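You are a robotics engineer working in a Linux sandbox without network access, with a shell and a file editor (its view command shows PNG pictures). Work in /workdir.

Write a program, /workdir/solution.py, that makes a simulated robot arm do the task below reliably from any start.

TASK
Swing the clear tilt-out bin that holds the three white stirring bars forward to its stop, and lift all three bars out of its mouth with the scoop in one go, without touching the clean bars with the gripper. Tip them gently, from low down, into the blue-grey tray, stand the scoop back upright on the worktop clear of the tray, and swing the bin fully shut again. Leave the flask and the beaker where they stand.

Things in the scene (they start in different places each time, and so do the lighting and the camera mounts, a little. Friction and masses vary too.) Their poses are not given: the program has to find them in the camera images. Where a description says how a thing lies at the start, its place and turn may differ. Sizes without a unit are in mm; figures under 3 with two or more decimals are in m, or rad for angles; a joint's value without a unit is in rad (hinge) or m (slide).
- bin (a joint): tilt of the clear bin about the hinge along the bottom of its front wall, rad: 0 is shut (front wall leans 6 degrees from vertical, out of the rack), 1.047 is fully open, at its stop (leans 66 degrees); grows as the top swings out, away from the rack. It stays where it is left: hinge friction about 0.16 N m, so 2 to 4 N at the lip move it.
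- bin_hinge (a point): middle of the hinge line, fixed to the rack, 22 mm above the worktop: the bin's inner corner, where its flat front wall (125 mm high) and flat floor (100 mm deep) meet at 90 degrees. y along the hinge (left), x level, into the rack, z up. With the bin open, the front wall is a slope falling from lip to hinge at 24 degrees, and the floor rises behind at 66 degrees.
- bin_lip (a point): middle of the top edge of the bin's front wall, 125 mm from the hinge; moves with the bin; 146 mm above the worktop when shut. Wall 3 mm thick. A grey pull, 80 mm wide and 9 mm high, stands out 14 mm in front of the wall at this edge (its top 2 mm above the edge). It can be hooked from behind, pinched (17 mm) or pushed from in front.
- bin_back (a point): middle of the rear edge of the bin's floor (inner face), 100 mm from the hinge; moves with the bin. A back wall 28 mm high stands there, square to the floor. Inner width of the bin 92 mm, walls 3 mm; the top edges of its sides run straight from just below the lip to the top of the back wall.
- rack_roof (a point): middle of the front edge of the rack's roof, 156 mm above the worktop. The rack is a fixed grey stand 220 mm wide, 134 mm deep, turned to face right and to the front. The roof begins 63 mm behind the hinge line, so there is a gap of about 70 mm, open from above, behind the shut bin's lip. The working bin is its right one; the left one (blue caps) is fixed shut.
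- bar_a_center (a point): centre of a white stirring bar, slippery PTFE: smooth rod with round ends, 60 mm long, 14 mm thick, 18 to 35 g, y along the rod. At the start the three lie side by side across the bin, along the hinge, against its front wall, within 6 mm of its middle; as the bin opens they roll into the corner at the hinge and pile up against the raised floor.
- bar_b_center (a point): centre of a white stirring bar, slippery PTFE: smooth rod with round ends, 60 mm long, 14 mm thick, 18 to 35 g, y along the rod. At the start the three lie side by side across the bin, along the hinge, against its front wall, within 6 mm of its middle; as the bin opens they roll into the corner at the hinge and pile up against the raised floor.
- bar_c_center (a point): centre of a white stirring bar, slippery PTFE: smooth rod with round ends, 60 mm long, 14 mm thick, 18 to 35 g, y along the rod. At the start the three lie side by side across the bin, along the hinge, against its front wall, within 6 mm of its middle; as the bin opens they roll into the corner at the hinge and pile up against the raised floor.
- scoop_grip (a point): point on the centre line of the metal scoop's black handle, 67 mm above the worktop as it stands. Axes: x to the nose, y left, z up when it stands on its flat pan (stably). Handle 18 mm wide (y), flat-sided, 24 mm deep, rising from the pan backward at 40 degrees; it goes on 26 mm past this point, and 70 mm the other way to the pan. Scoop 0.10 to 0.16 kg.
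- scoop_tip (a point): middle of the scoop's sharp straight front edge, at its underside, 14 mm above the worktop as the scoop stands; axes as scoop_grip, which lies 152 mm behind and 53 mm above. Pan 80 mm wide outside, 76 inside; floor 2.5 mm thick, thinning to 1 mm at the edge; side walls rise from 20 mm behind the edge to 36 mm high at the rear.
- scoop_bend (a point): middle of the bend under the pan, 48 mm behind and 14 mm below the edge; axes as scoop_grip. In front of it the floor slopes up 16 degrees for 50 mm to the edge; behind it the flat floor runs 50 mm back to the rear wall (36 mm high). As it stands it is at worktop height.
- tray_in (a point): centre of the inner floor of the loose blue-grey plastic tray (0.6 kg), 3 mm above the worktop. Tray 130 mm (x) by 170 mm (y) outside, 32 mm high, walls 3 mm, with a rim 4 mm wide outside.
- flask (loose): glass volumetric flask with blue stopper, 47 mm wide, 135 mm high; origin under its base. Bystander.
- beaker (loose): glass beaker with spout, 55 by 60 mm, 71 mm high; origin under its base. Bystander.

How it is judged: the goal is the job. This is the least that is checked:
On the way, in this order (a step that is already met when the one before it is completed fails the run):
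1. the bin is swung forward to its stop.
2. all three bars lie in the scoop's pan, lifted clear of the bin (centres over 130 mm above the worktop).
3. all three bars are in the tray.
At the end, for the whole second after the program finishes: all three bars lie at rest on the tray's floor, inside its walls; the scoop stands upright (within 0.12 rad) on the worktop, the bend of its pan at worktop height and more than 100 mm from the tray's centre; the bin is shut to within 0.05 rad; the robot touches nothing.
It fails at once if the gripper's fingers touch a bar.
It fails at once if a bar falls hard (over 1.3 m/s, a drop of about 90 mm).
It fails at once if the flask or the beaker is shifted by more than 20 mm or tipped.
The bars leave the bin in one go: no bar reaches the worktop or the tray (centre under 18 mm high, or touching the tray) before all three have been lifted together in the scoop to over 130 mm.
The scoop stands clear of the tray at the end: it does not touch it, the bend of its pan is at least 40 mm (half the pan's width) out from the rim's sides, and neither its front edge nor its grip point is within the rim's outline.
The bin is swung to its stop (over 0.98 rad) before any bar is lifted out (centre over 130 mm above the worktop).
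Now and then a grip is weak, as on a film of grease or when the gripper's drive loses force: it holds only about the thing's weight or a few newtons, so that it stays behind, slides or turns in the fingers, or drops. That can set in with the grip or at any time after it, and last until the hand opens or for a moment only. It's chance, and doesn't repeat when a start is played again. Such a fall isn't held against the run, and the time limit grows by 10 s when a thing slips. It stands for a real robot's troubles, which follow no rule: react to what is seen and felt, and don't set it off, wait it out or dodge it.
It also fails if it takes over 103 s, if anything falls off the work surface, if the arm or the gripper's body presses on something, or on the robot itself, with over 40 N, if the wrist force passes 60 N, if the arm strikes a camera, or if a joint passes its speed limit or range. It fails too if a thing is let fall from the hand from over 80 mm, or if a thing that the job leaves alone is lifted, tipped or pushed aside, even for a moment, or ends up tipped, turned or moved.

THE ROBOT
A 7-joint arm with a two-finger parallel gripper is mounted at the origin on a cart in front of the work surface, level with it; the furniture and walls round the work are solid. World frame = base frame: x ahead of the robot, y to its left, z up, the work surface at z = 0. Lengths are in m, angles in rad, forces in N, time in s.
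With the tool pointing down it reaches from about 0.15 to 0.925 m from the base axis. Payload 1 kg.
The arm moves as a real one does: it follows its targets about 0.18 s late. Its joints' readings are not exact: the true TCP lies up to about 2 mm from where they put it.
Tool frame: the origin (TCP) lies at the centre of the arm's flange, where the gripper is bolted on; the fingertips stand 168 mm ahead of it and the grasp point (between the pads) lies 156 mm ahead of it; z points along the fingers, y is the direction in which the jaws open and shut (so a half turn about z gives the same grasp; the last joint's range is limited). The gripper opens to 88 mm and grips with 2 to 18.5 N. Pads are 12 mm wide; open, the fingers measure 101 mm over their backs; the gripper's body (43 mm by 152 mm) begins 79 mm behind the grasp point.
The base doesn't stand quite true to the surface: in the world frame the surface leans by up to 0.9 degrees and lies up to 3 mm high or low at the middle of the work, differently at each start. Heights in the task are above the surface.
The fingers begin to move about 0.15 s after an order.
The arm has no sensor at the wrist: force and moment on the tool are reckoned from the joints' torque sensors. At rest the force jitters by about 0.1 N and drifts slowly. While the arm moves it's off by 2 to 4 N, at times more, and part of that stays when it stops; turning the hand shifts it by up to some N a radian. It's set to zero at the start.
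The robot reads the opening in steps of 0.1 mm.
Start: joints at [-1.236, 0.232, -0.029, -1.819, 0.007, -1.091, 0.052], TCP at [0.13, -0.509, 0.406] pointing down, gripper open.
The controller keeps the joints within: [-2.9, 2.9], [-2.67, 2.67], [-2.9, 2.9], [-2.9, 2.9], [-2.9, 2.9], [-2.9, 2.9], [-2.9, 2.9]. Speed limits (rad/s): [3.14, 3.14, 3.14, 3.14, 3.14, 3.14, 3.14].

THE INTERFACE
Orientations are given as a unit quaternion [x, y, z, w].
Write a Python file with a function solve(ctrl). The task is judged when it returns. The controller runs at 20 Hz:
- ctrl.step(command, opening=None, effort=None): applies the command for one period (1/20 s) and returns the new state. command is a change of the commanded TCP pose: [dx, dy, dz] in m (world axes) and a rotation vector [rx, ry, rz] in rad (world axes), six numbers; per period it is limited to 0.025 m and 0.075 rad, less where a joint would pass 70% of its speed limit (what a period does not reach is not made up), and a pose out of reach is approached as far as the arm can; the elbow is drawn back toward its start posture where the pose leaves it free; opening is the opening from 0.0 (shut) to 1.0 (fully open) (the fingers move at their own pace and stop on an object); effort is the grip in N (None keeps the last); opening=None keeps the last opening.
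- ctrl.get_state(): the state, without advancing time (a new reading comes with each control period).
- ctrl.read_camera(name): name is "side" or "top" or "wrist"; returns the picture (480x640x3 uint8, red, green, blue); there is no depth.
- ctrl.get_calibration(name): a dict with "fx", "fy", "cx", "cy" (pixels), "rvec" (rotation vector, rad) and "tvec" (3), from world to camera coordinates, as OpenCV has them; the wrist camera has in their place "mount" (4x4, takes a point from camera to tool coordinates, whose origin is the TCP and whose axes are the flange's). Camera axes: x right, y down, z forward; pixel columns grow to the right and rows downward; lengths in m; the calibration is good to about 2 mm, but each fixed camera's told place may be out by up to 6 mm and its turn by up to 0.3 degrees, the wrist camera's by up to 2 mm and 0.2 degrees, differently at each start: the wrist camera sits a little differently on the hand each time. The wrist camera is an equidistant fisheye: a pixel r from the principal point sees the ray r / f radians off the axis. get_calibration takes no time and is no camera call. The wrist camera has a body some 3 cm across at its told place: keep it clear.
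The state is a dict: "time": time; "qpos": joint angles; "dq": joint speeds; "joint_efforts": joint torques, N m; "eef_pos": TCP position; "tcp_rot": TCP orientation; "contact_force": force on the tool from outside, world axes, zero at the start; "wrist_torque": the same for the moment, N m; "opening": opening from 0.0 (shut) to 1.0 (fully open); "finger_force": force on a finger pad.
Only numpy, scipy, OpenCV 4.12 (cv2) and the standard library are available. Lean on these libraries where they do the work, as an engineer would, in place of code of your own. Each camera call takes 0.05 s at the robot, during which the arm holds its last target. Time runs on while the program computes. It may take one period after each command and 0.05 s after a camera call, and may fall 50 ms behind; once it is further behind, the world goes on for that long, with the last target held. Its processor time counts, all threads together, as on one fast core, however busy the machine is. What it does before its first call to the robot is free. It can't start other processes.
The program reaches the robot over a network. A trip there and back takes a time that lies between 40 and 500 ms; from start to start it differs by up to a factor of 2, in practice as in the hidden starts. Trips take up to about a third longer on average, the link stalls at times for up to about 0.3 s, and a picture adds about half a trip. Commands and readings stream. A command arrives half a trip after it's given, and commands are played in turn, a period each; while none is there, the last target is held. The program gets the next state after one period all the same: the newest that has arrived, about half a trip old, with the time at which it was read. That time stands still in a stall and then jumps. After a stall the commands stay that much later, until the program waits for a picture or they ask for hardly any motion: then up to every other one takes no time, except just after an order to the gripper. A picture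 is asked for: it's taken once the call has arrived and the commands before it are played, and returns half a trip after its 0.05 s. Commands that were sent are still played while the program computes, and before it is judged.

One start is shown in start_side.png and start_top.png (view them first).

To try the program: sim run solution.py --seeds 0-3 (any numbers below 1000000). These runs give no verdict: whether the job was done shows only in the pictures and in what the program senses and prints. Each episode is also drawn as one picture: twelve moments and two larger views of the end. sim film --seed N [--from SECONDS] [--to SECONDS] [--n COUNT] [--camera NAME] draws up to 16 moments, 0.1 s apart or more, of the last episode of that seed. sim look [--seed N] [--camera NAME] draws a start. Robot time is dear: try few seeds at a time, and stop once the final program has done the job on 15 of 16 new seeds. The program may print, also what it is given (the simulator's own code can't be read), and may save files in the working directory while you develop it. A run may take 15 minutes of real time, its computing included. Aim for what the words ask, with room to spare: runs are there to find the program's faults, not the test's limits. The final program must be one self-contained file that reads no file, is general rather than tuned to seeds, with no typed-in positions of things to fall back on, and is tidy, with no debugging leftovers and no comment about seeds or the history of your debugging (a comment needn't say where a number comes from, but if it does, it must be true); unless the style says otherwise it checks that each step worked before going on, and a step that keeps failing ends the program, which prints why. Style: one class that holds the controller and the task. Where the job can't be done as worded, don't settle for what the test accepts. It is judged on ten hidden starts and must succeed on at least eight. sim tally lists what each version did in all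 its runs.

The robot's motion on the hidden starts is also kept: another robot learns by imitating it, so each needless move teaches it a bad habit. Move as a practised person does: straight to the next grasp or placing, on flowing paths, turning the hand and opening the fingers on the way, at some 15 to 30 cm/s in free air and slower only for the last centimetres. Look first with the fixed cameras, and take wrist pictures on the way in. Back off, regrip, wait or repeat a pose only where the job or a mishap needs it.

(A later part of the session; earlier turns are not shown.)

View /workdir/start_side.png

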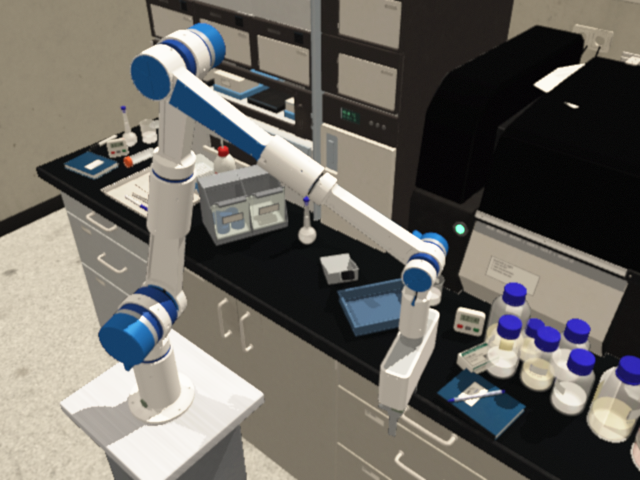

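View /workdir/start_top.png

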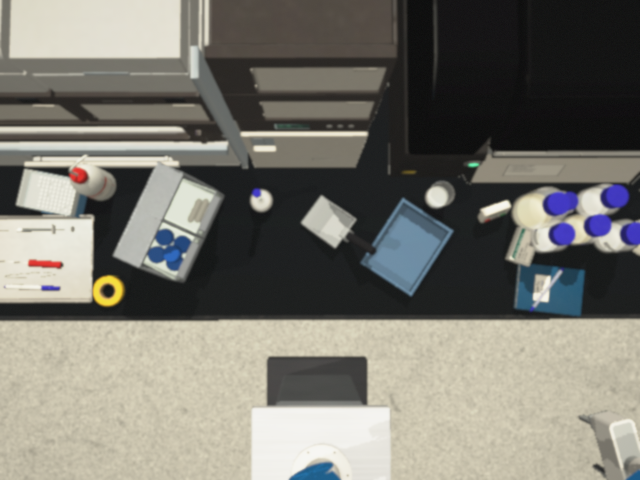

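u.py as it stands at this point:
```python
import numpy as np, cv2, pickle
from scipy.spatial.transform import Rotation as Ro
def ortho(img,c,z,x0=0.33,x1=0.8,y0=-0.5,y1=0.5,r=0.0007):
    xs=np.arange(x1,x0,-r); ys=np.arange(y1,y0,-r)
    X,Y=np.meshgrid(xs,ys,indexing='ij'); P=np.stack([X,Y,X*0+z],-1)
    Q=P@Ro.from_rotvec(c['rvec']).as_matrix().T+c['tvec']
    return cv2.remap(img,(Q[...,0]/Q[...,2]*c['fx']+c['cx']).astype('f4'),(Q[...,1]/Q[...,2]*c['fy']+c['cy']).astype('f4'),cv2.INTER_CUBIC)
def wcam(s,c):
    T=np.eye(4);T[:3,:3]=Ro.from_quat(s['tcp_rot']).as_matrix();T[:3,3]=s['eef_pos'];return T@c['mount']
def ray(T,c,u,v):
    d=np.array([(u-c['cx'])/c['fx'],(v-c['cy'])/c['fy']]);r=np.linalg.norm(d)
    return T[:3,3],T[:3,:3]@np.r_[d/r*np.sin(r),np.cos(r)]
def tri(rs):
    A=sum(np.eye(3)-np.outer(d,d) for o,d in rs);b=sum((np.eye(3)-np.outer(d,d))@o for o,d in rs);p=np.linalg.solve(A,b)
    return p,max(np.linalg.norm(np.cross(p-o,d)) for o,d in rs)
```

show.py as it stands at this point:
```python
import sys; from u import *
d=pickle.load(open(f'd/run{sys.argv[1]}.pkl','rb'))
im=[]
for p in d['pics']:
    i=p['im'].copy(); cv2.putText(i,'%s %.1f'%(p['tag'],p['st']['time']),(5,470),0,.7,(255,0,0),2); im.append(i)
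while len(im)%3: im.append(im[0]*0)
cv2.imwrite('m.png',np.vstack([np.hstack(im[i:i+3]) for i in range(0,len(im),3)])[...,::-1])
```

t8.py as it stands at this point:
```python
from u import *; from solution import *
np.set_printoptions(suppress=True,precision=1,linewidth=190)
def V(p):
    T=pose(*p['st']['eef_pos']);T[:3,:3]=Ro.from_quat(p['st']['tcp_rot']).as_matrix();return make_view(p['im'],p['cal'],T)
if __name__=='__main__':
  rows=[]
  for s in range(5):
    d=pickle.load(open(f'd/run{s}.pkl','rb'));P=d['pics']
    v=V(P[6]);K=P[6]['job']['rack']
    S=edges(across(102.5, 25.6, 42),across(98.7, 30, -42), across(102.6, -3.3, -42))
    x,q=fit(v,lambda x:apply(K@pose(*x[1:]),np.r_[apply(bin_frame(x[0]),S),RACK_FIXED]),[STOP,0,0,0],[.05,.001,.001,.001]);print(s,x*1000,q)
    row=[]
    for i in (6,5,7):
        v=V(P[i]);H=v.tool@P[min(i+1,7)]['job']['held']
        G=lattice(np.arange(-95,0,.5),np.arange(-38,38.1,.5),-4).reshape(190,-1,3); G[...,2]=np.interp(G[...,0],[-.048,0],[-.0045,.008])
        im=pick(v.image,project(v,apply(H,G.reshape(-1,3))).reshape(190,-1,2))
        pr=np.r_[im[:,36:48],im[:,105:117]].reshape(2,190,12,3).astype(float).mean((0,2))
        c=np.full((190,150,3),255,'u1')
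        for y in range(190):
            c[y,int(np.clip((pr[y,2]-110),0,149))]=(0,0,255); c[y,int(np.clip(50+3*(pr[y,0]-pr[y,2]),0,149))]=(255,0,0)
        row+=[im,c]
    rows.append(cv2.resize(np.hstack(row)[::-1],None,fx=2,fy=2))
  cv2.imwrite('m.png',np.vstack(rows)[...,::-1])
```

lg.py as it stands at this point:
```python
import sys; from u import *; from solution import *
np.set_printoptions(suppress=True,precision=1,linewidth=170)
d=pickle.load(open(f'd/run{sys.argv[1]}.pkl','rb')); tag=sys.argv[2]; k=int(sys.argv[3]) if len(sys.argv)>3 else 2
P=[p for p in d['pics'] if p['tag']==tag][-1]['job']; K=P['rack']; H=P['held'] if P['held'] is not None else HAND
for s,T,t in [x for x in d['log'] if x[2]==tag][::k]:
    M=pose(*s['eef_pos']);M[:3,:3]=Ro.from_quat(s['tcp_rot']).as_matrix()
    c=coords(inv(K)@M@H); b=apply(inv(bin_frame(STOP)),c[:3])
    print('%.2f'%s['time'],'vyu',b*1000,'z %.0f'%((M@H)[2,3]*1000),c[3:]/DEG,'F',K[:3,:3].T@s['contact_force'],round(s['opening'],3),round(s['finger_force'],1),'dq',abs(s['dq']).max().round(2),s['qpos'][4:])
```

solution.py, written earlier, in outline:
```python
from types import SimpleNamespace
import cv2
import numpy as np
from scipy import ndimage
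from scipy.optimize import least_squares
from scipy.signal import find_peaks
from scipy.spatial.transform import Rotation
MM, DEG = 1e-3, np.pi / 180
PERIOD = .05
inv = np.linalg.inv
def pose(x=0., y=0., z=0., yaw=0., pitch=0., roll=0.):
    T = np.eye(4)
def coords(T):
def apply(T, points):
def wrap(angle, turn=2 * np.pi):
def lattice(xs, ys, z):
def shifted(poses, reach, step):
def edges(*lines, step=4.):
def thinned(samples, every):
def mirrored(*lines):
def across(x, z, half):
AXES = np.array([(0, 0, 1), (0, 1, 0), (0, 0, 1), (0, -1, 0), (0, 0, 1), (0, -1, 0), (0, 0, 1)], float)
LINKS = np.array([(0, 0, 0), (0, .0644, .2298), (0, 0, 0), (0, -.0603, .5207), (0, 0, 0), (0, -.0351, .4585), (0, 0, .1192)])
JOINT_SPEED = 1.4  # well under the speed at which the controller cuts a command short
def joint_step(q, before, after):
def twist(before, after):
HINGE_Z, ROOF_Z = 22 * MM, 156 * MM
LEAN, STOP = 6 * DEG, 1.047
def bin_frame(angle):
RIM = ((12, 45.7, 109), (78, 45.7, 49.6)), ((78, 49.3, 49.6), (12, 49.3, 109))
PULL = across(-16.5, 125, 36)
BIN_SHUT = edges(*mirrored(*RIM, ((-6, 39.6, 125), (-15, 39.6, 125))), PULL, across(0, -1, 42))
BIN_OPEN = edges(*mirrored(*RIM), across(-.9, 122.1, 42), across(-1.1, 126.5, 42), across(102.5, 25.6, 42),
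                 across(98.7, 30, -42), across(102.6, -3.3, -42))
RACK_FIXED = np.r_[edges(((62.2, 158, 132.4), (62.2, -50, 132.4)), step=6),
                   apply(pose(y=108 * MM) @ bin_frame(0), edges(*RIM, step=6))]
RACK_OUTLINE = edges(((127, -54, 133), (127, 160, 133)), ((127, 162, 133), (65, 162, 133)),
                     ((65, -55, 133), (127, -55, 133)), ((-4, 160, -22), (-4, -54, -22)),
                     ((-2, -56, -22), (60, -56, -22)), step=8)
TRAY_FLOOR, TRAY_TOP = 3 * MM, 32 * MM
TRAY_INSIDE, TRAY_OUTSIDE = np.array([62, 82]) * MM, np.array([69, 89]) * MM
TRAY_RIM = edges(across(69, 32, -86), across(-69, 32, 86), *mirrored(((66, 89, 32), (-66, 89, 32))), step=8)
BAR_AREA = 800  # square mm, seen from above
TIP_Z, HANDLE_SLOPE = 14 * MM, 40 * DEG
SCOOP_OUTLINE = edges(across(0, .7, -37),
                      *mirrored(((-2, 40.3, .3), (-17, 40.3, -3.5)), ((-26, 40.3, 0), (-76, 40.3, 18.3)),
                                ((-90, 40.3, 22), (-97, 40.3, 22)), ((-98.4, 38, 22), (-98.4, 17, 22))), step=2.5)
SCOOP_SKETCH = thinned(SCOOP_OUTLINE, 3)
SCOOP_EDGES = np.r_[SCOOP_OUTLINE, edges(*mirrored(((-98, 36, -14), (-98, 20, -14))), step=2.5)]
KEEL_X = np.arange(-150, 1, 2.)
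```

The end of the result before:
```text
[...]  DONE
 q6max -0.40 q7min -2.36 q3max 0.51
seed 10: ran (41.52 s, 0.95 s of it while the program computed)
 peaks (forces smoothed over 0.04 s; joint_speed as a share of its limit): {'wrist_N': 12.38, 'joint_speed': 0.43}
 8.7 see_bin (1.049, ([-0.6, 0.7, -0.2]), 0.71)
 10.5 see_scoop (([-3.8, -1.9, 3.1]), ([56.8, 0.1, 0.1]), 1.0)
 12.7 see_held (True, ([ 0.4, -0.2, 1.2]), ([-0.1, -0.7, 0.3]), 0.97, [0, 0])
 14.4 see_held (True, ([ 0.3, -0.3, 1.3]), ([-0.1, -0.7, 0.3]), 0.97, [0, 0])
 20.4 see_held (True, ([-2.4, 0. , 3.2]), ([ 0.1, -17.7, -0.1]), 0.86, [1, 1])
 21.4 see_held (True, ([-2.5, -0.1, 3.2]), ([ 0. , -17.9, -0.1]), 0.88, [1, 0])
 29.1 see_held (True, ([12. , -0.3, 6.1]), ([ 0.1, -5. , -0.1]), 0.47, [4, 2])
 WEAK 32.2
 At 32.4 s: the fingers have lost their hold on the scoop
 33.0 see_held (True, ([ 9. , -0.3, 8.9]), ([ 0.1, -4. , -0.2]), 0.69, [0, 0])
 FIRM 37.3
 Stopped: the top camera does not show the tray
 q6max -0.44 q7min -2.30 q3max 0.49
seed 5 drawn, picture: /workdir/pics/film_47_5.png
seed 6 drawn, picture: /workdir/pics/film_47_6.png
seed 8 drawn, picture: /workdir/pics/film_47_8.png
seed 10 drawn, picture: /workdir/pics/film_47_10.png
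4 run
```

```bash
cd /workdir; python3 - <<'E'
from u import *
for s,a,b in((6,11.8,14.2),(8,12.5,14.6),(8,20.5,27),(10,14.5,29)):
    d=pickle.load(open(f'd/run{s}.pkl','rb')); print(s,[(round(x[0]['time'],2),round(x[0]['opening'],3),round(x[0]['finger_force'],1)) for i,x in enumerate(d['log']) if a<x[0]['time']<b and (abs(x[0]['finger_force']-d['log'][i-1][0]['finger_force'])>.5 or abs(x[0]['opening']-d['log'][i-1][0]['opening'])>.003)])
E
python3 show.py 10; cp m.png m2.png; sim film --seed 10 --from 16 --to 29 --n 16 --camera wrist; python3 show.py 6
```

View /workdir/m2.png

View /workdir/m.png

```text
6 [(12.03, 0.534, 0.0), (12.08, 0.45, 0.0), (12.13, 0.353, 0.0), (12.18, 0.269, 0.0), (12.22, 0.204, 18.4), (12.43, 0.204, 10.7), (12.48, 0.204, 6.1), (13.21, 0.005, 0.0), (13.85, 0.029, 0.0), (13.9, 0.106, 0.0), (13.95, 0.201, 0.0), (13.99, 0.287, 0.0), (14.05, 0.409, 0.0), (14.1, 0.498, 0.0), (14.15, 0.531, 0.0)]
8 [(12.91, 0.492, 0.0), (12.95, 0.418, 0.0), (13.01, 0.303, 0.0), (13.06, 0.204, 15.5), (13.12, 0.202, 18.4), (13.3, 0.204, 5.5), (13.36, 0.204, 4.1), (13.91, 0.006, 0.0), (14.45, 0.029, 0.0), (14.5, 0.106, 0.0), (14.55, 0.201, 0.0)]
8 []
10 [(15.42, 0.204, 8.7), (15.47, 0.202, 18.5)]
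picture: /workdir/pics/part_3_10.png
```

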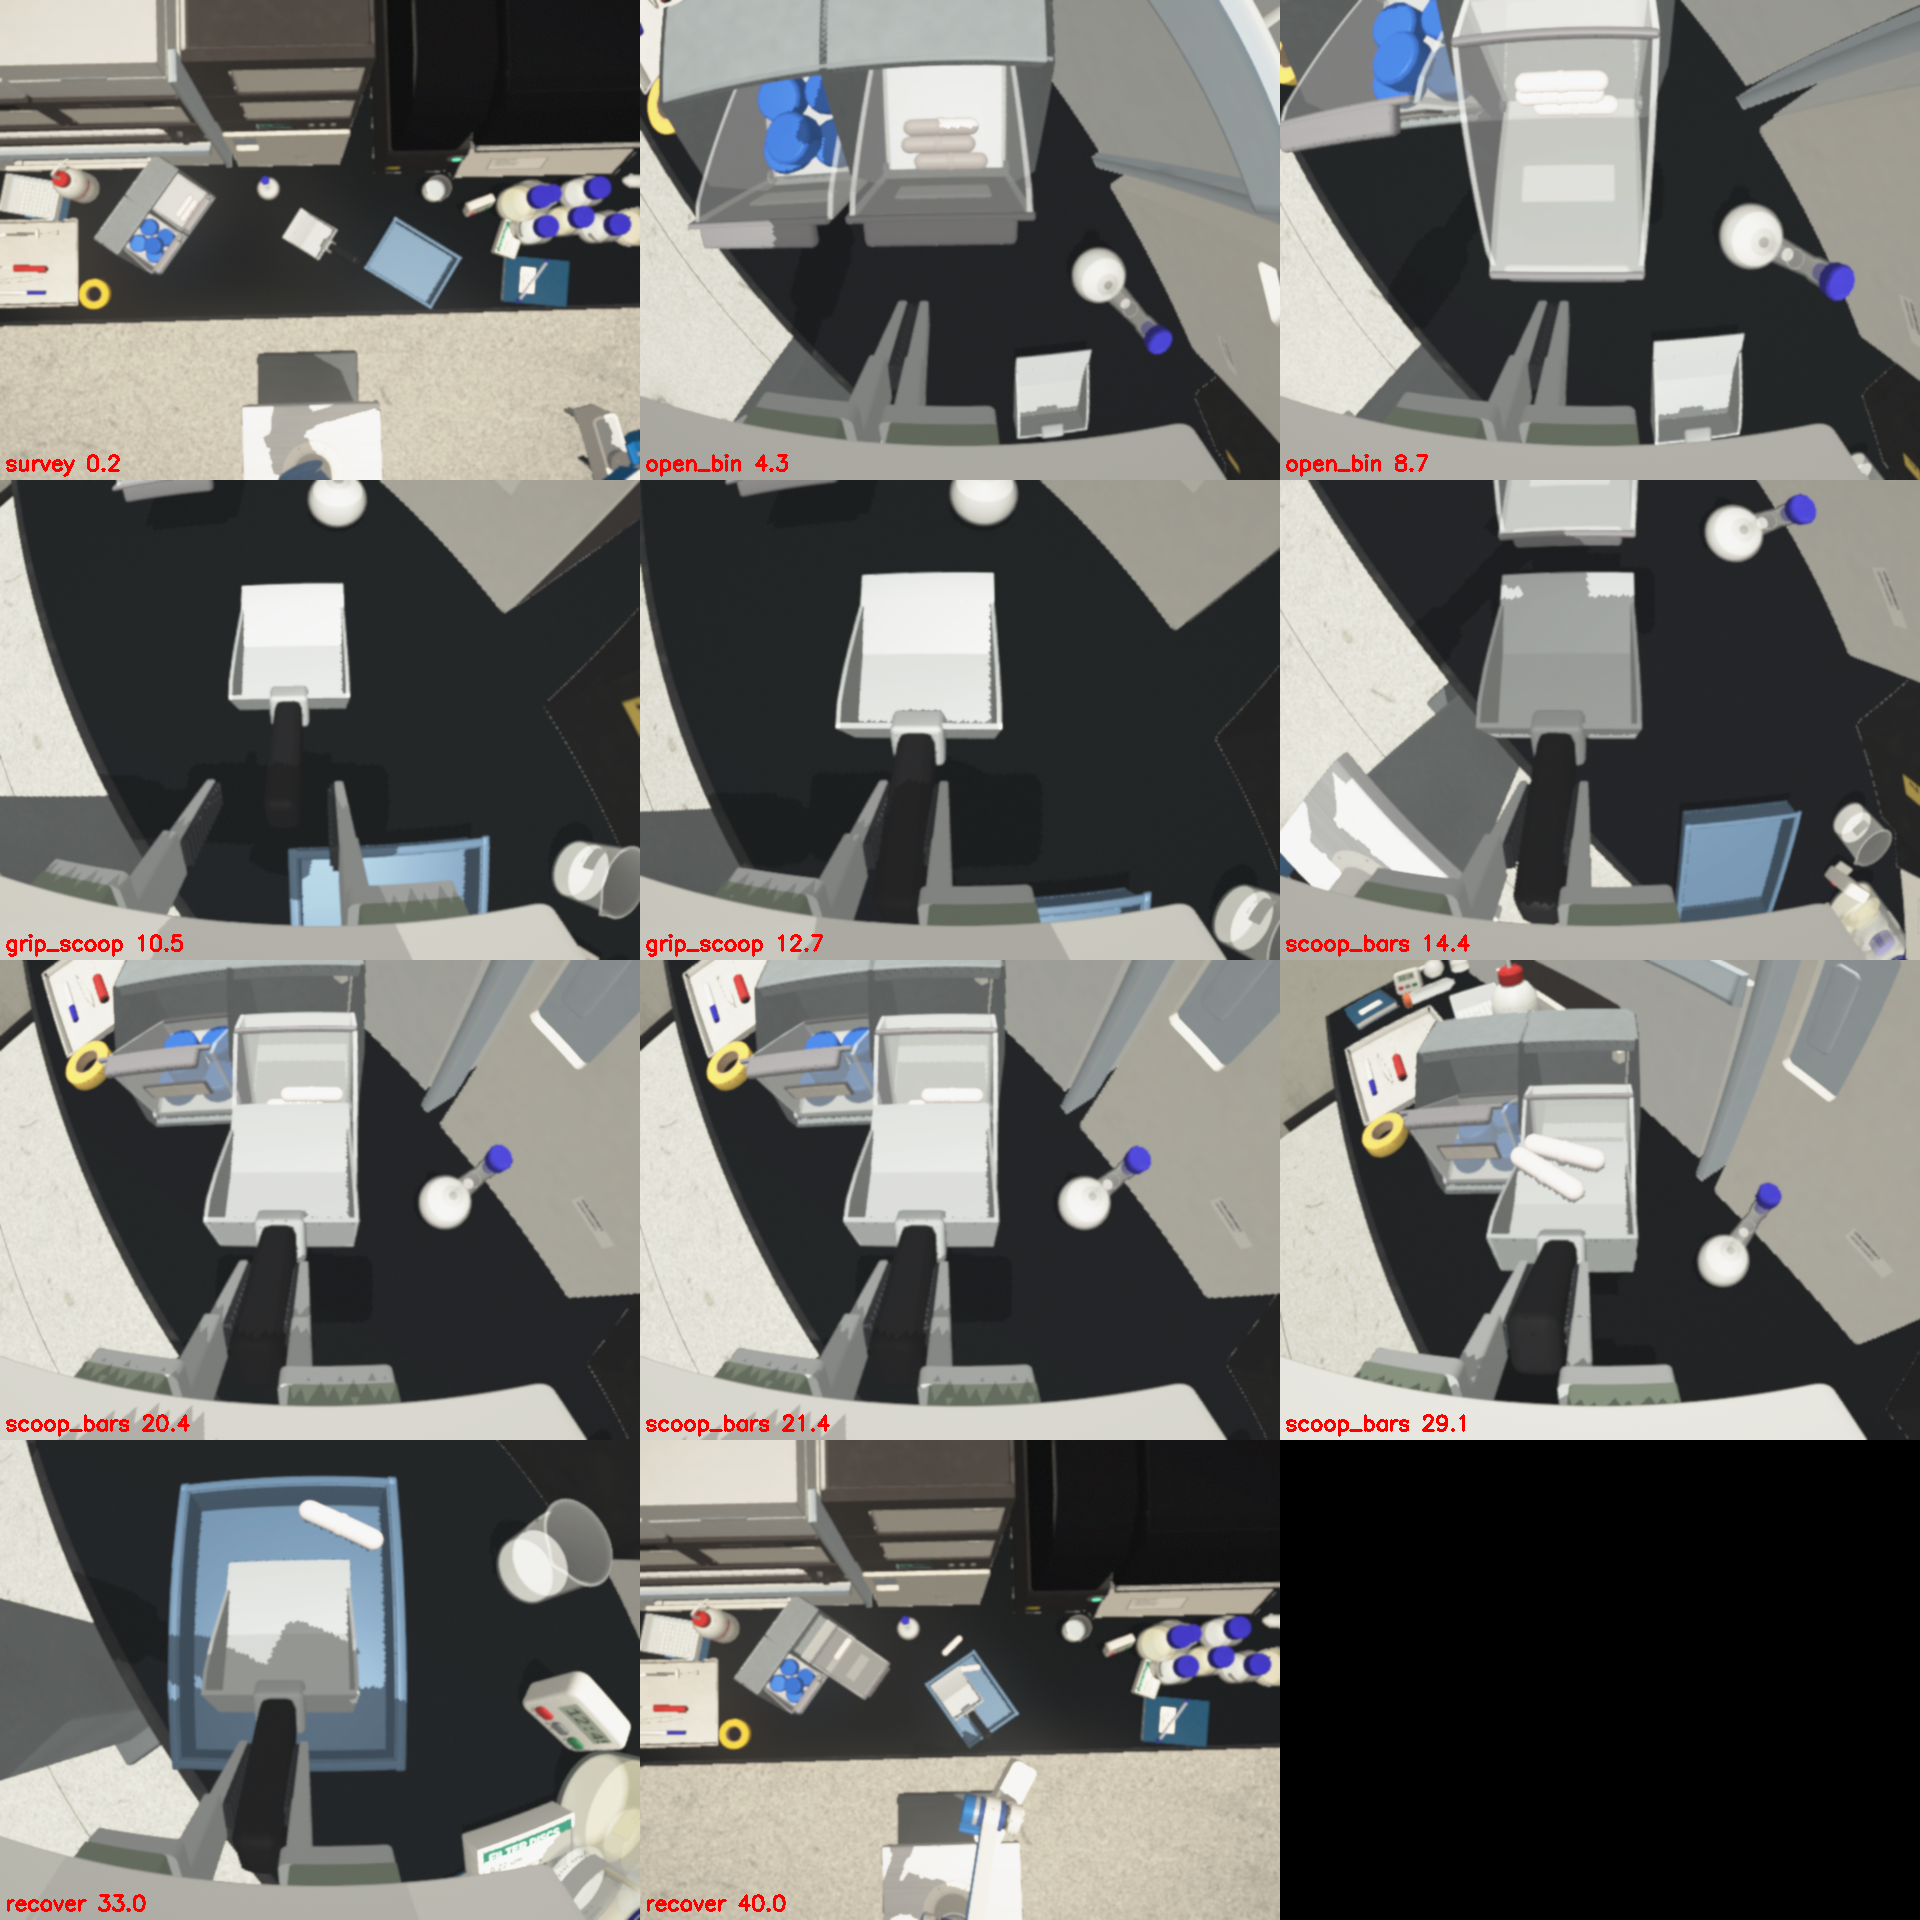

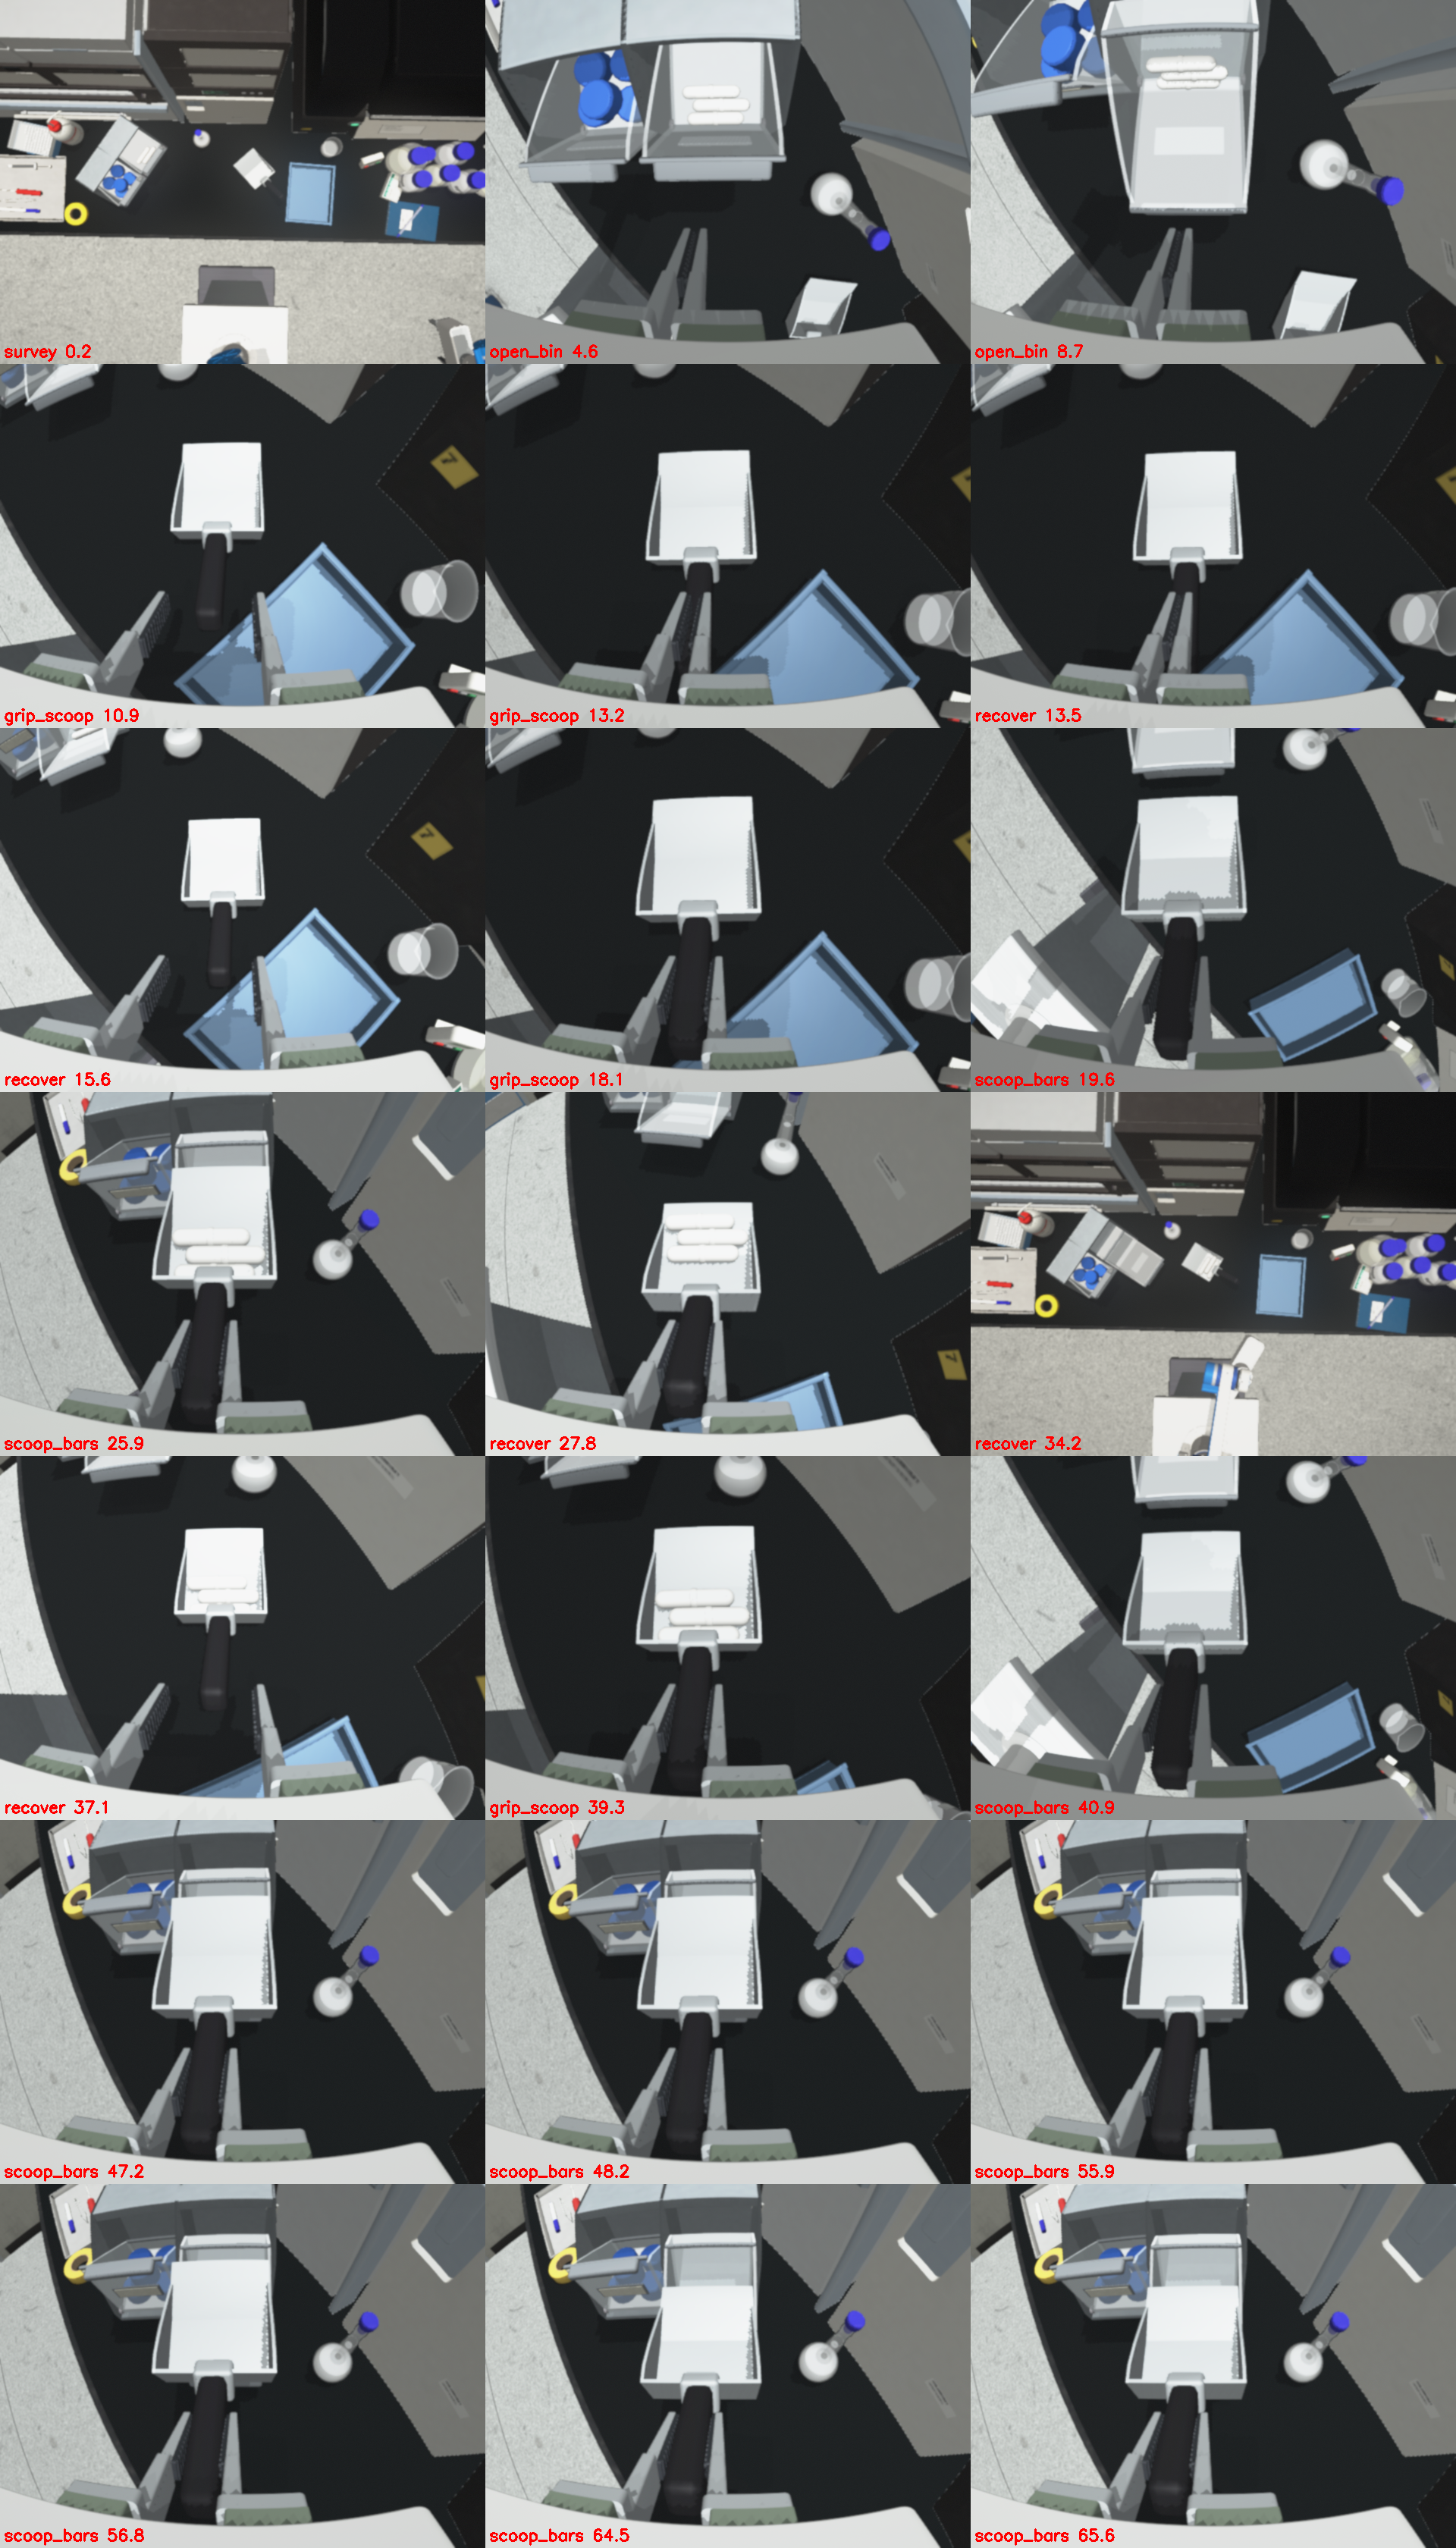

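```bash
cd /workdir; cat > t11.py <<'E'
from u import *; from solution import *; import glob
from t8 import V
np.set_printoptions(suppress=True,precision=1,linewidth=190)
for n in sorted(glob.glob('runs/*')):
    d=pickle.load(open(n,'rb')); P=d['pics']
    X=[x[0] for x in d['log'] if x[2] in('scoop_bars','pour_bars')]; print(n[5:-4],'minF %.1f'%min(x['finger_force'] for x in X),end=' ')
    for i,p in enumerate(P):
        if p['tag']=='scoop_bars' and coords(inv(p['job']['rack'])@V(p).tool@p['job']['held'])[0]>-.1:
            j=BarTransfer.__new__(BarTransfer); j.__dict__.update(p['job']); v=V(p)
            if n<'runs/005': j.held=P[i+1]['job']['held']
            else: j.see_held(v)
            xs=np.arange(-95,-6,.5)
            for side in (1,-1):
                band = apply(v.tool@j.held, lattice(xs, side * np.arange(8, 15), np.interp(xs, [-48, 0], [-4.5, 8])))
                profile = pick(v.image[..., 2], project(v, band).reshape(len(xs), -1, 2)).mean(1)
                dips = np.lib.stride_tricks.sliding_window_view(np.pad(profile, 16, "edge"), 17).min(1)
                relief = profile - np.maximum(dips[:-16], dips[16:]); k=find_peaks(relief, height=.03 * np.median(profile), distance=20)[0]
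                print([(xs[a].item(),int(100*relief[a]/np.median(profile))) for a in k if xs[a]>-81],end=' ')
            print('|',end=' ')
    print()
P=pickle.load(open('d/run10.pkl','rb'))['pics'];p=P[8];v=V(p)
h=p['job']['held']; L=np.array([pose(pitch=a*DEG)@pose(x,0,z)@inv(HAND@PADS)@HAND@inv(GRASP) for a in np.arange(-20,70,1.) for x in np.arange(-.03,.05,.002) for z in np.arange(-.03,.03,.002)])
T,sc=search(v,SCOOP_SKETCH,v.tool@HAND@PADS@L,either_way=True); c=twist(GRASP@PADS,inv(T)@v.tool@HAND@PADS); print(sc,c[:3]*1000,c[3:]/DEG)
P=pickle.load(open('d/run8.pkl','rb'))['pics'];cv2.imwrite('m.png',cv2.resize([p for p in P if p['tag']=='scoop_bars'][-1]['im'][:320,120:440],None,fx=2.5,fy=2.5)[...,::-1])
E
python3 t11.py; python3 lg.py 8 scoop_bars 3 | tail -26 | cut -c1-95
```

View /workdir/m.png

```text
000_0 minF 18.5 [(-73.0, 21), (-58.0, 9)] [(-73.0, 26), (-58.0, 9)] | 
001_1 minF 18.5 [(-74.0, 21), (-59.5, 11)] [(-74.0, 20), (-59.5, 10)] | 
002_2 minF 18.4 [(-72.0, 44), (-57.0, 20)] [(-72.5, 46), (-57.0, 19)] | 
003_3 minF 18.4 [(-73.5, 29), (-59.5, 12)] [(-73.5, 31), (-59.0, 11)] | 
004_4 minF 18.5 [(-74.5, 28), (-57.5, 7)] [(-74.0, 25), (-57.5, 7)] | 
005_3 minF 18.5 [(-73.0, 32), (-58.5, 12)] [(-73.5, 31), (-59.0, 11)] | 
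006_7 minF 18.5 [(-73.0, 21), (-58.5, 8)] [(-73.0, 23), (-59.0, 7)] | 
007_9 minF 18.3 [(-73.0, 30), (-58.5, 7)] [(-73.0, 30), (-59.0, 7)] | 
008_11 minF 18.3 [(-71.5, 54), (-56.0, 36)] [(-71.5, 55), (-56.5, 36)] | 
009_0 minF 18.5 [(-73.0, 24), (-56.5, 9)] [(-73.0, 27), (-57.5, 9)] | 
010_1 minF 2.0 [(-74.0, 24), (-59.5, 12)] [(-73.5, 20), (-59.5, 10)] | 
011_2 minF 2.0 [] [] | [(-72.5, 45), (-57.0, 19)] [(-72.5, 47), (-57.0, 19)] | 
012_4 minF 18.5 [(-74.5, 29), (-56.5, 7)] [(-74.5, 29), (-61.0, 6)] | 
013_5 minF 18.4 [(-73.5, 26), (-61.0, 11)] [(-74.0, 28), (-59.0, 10)] | 
014_6 minF 18.4 [(-73.5, 27), (-56.0, 5)] [(-73.5, 27), (-59.0, 6)] | 
015_10 minF 18.5 [(-73.0, 20), (-59.5, 14)] [(-74.0, 22), (-59.5, 14)] | 
016_12 minF 18.4 [(-73.5, 30), (-59.0, 7)] [(-73.5, 29), (-59.0, 8)] | 
017_13 minF 18.3 [(-74.0, 19), (-59.5, 10)] [(-74.0, 22), (-59.0, 10)] | 
018_15 minF 18.5 [(-73.0, 25), (-60.0, 10)] [(-73.5, 25), (-59.0, 6)] | 
019_17 minF 18.5 [(-73.0, 35), (-58.5, 9)] [(-73.0, 34), (-58.0, 9)] | 
020_5 minF 2.0 [(-73.0, 27), (-59.5, 12)] [(-73.0, 28), (-59.0, 11)] | 
021_6 minF 2.0 [(-74.0, 27), (-58.5, 5)] [(-74.0, 26), (-60.5, 5)] | [] [] | [] [] | [] [] | [] [] | [] [] | [] [] | 
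022_8 minF 18.5 [(-79.5, 23), (-68.0, 26), (-54.0, 26), (-39.5, 8)] [(-68.0, 25), (-54.0, 25), (-39.5, 8)] | 
023_10 minF 2.0 [] [] | [] [] | [(-73.0, 4), (-55.5, 29), (-38.0, 16)] [(-74.0, 4), (-63.0, 12), (-44.5, 23), (-29.0, 8)] | 
0.5685439614797966 [13.6 -0.  22.2] [ 0.  0. -0.]
22.57 vyu [-0.5 -0.3 21. ] z 32 [ 0.  43.9 -0. ] F [10.6 -5.5 -0.2] 0.202 18.5 dq 0.08 [-0.2 -1
22.71 vyu [-0.5 -0.3 15.3] z 29 [ 0.  43.9 -0. ] F [10.8 -4.   0.1] 0.202 18.5 dq 0.07 [-0.2 -1
22.84 vyu [-0.6 -0.5 11.1] z 27 [-0. 44. -0.] F [ 8.5 -4.3  2.6] 0.202 18.5 dq 0.07 [-0.2 -1.2 
23.01 vyu [-0.7 -0.4  5.2] z 25 [-0. 44. -0.] F [ 9.8 -3.   2. ] 0.202 18.5 dq 0.06 [-0.2 -1.2 
23.16 vyu [-0.7 -0.3  2.2] z 24 [-0. 44. -0.] F [10.7 -4.   2.5] 0.202 18.5 dq 0.06 [-0.2 -1.2 
23.31 vyu [-1.8 -0.5  2.9] z 23 [-0.  44.1  0. ] F [ 9.4 -4.5  0.9] 0.202 18.5 dq 0.05 [-0.2 -1
23.45 vyu [-1.1 -0.6  2.3] z 23 [ 0.  43.8  0.1] F [ 7.4 -3.9  1.4] 0.202 18.5 dq 0.08 [-0.2 -1
23.60 vyu [2.7 1.  0.4] z 26 [ 0.2 42.3  0.2] F [ 8.6 -4.2 -3.1] 0.202 18.5 dq 0.24 [-0.2 -1.2 
23.75 vyu [9.  1.9 0. ] z 32 [ 0.3 39.6  0.2] F [ 8.8 -4.  -2.3] 0.202 18.5 dq 0.37 [-0.2 -1.2 
23.90 vyu [13.7  1.9  0.2] z 36 [ 0.3 36.4  0.2] F [ 8.  -4.4 -2. ] 0.202 18.5 dq 0.42 [-0.2 -1
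24.06 vyu [18.6  1.8  0.2] z 41 [ 0.2 32.8  0.2] F [ 8.9 -5.4 -3.2] 0.202 18.5 dq 0.42 [-0.1 -1
24.21 vyu [23.3  0.9  0.6] z 45 [ 0.1 29.4  0.2] F [ 9.  -2.7 -2.8] 0.202 18.5 dq 0.42 [-0.1 -1
24.37 vyu [28.5  0.3  0.8] z 50 [ 0.  25.7  0.1] F [ 8.6 -3.7 -3. ] 0.202 18.5 dq 0.41 [-0.  -0
24.51 vyu [32.9  0.3  0.9] z 54 [ 0.  22.5  0.1] F [ 8.6 -4.8 -1.3] 0.202 18.5 dq 0.4 [ 0.  -0.
24.65 vyu [37.5  0.2  0.7] z 58 [ 0.  19.3  0.1] F [ 8.1 -4.8 -1. ] 0.202 18.5 dq 0.41 [ 0.1 -0
24.79 vyu [42.4  0.3  0.3] z 62 [ 0.  16.   0.1] F [ 7.8 -4.3 -0.8] 0.202 18.5 dq 0.47 [ 0.1 -0
24.95 vyu [47.4  0.3  0.1] z 67 [ 0.  12.4  0.1] F [ 8.7 -5.4 -0.8] 0.202 18.5 dq 0.54 [ 0.2 -0
25.11 vyu [52.   0.2  0.2] z 71 [0.  8.8 0.2] F [ 6.  -4.4  0.2] 0.202 18.5 dq 0.62 [ 0.3 -0.6 
25.26 vyu [56.3  0.   0.7] z 75 [-0.   5.4  0.2] F [ 7.3 -5.3  0.4] 0.202 18.5 dq 0.68 [ 0.4 -0
25.41 vyu [62.7  0.6  3.2] z 82 [0.  2.4 0.2] F [ 8.  -3.6 -1.9] 0.202 18.5 dq 0.6 [ 0.5 -0.5 -
25.56 vyu [68.7  0.2 13.8] z 92 [-0.   0.3  0.1] F [ 6.7 -3.7 -0.8] 0.202 18.5 dq 0.55 [ 0.5 -0
25.71 vyu [74.8 -0.4 27.1] z 103 [-0.  -1.5  0. ] F [ 9.2 -4.3 -0.7] 0.202 18.5 dq 0.52 [ 0.6 -
25.87 vyu [81.5 -0.3 42.5] z 115 [-0.1 -3.1  0. ] F [ 8.4 -5.9 -1.9] 0.202 18.5 dq 0.32 [ 0.6 -
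26.01 vyu [92.   1.1 58.2] z 131 [ 0.1 -3.8  0.1] F [ 7.6 -4.  -1.5] 0.202 18.5 dq 0.31 [ 0.7 -
26.06 vyu [95.9  0.9 64.8] z 138 [ 0.1 -3.9  0. ] F [ 7.6 -4.4 -0.7] 0.202 18.5 dq 0.33 [ 0.7 -
26.31 vyu [113.3   0.6  92.7] z 165 [ 0.1 -4.  -0.1] F [ 9.4 -5.6 -0.1] 0.202 18.5 dq 0.14 [ 0.
```

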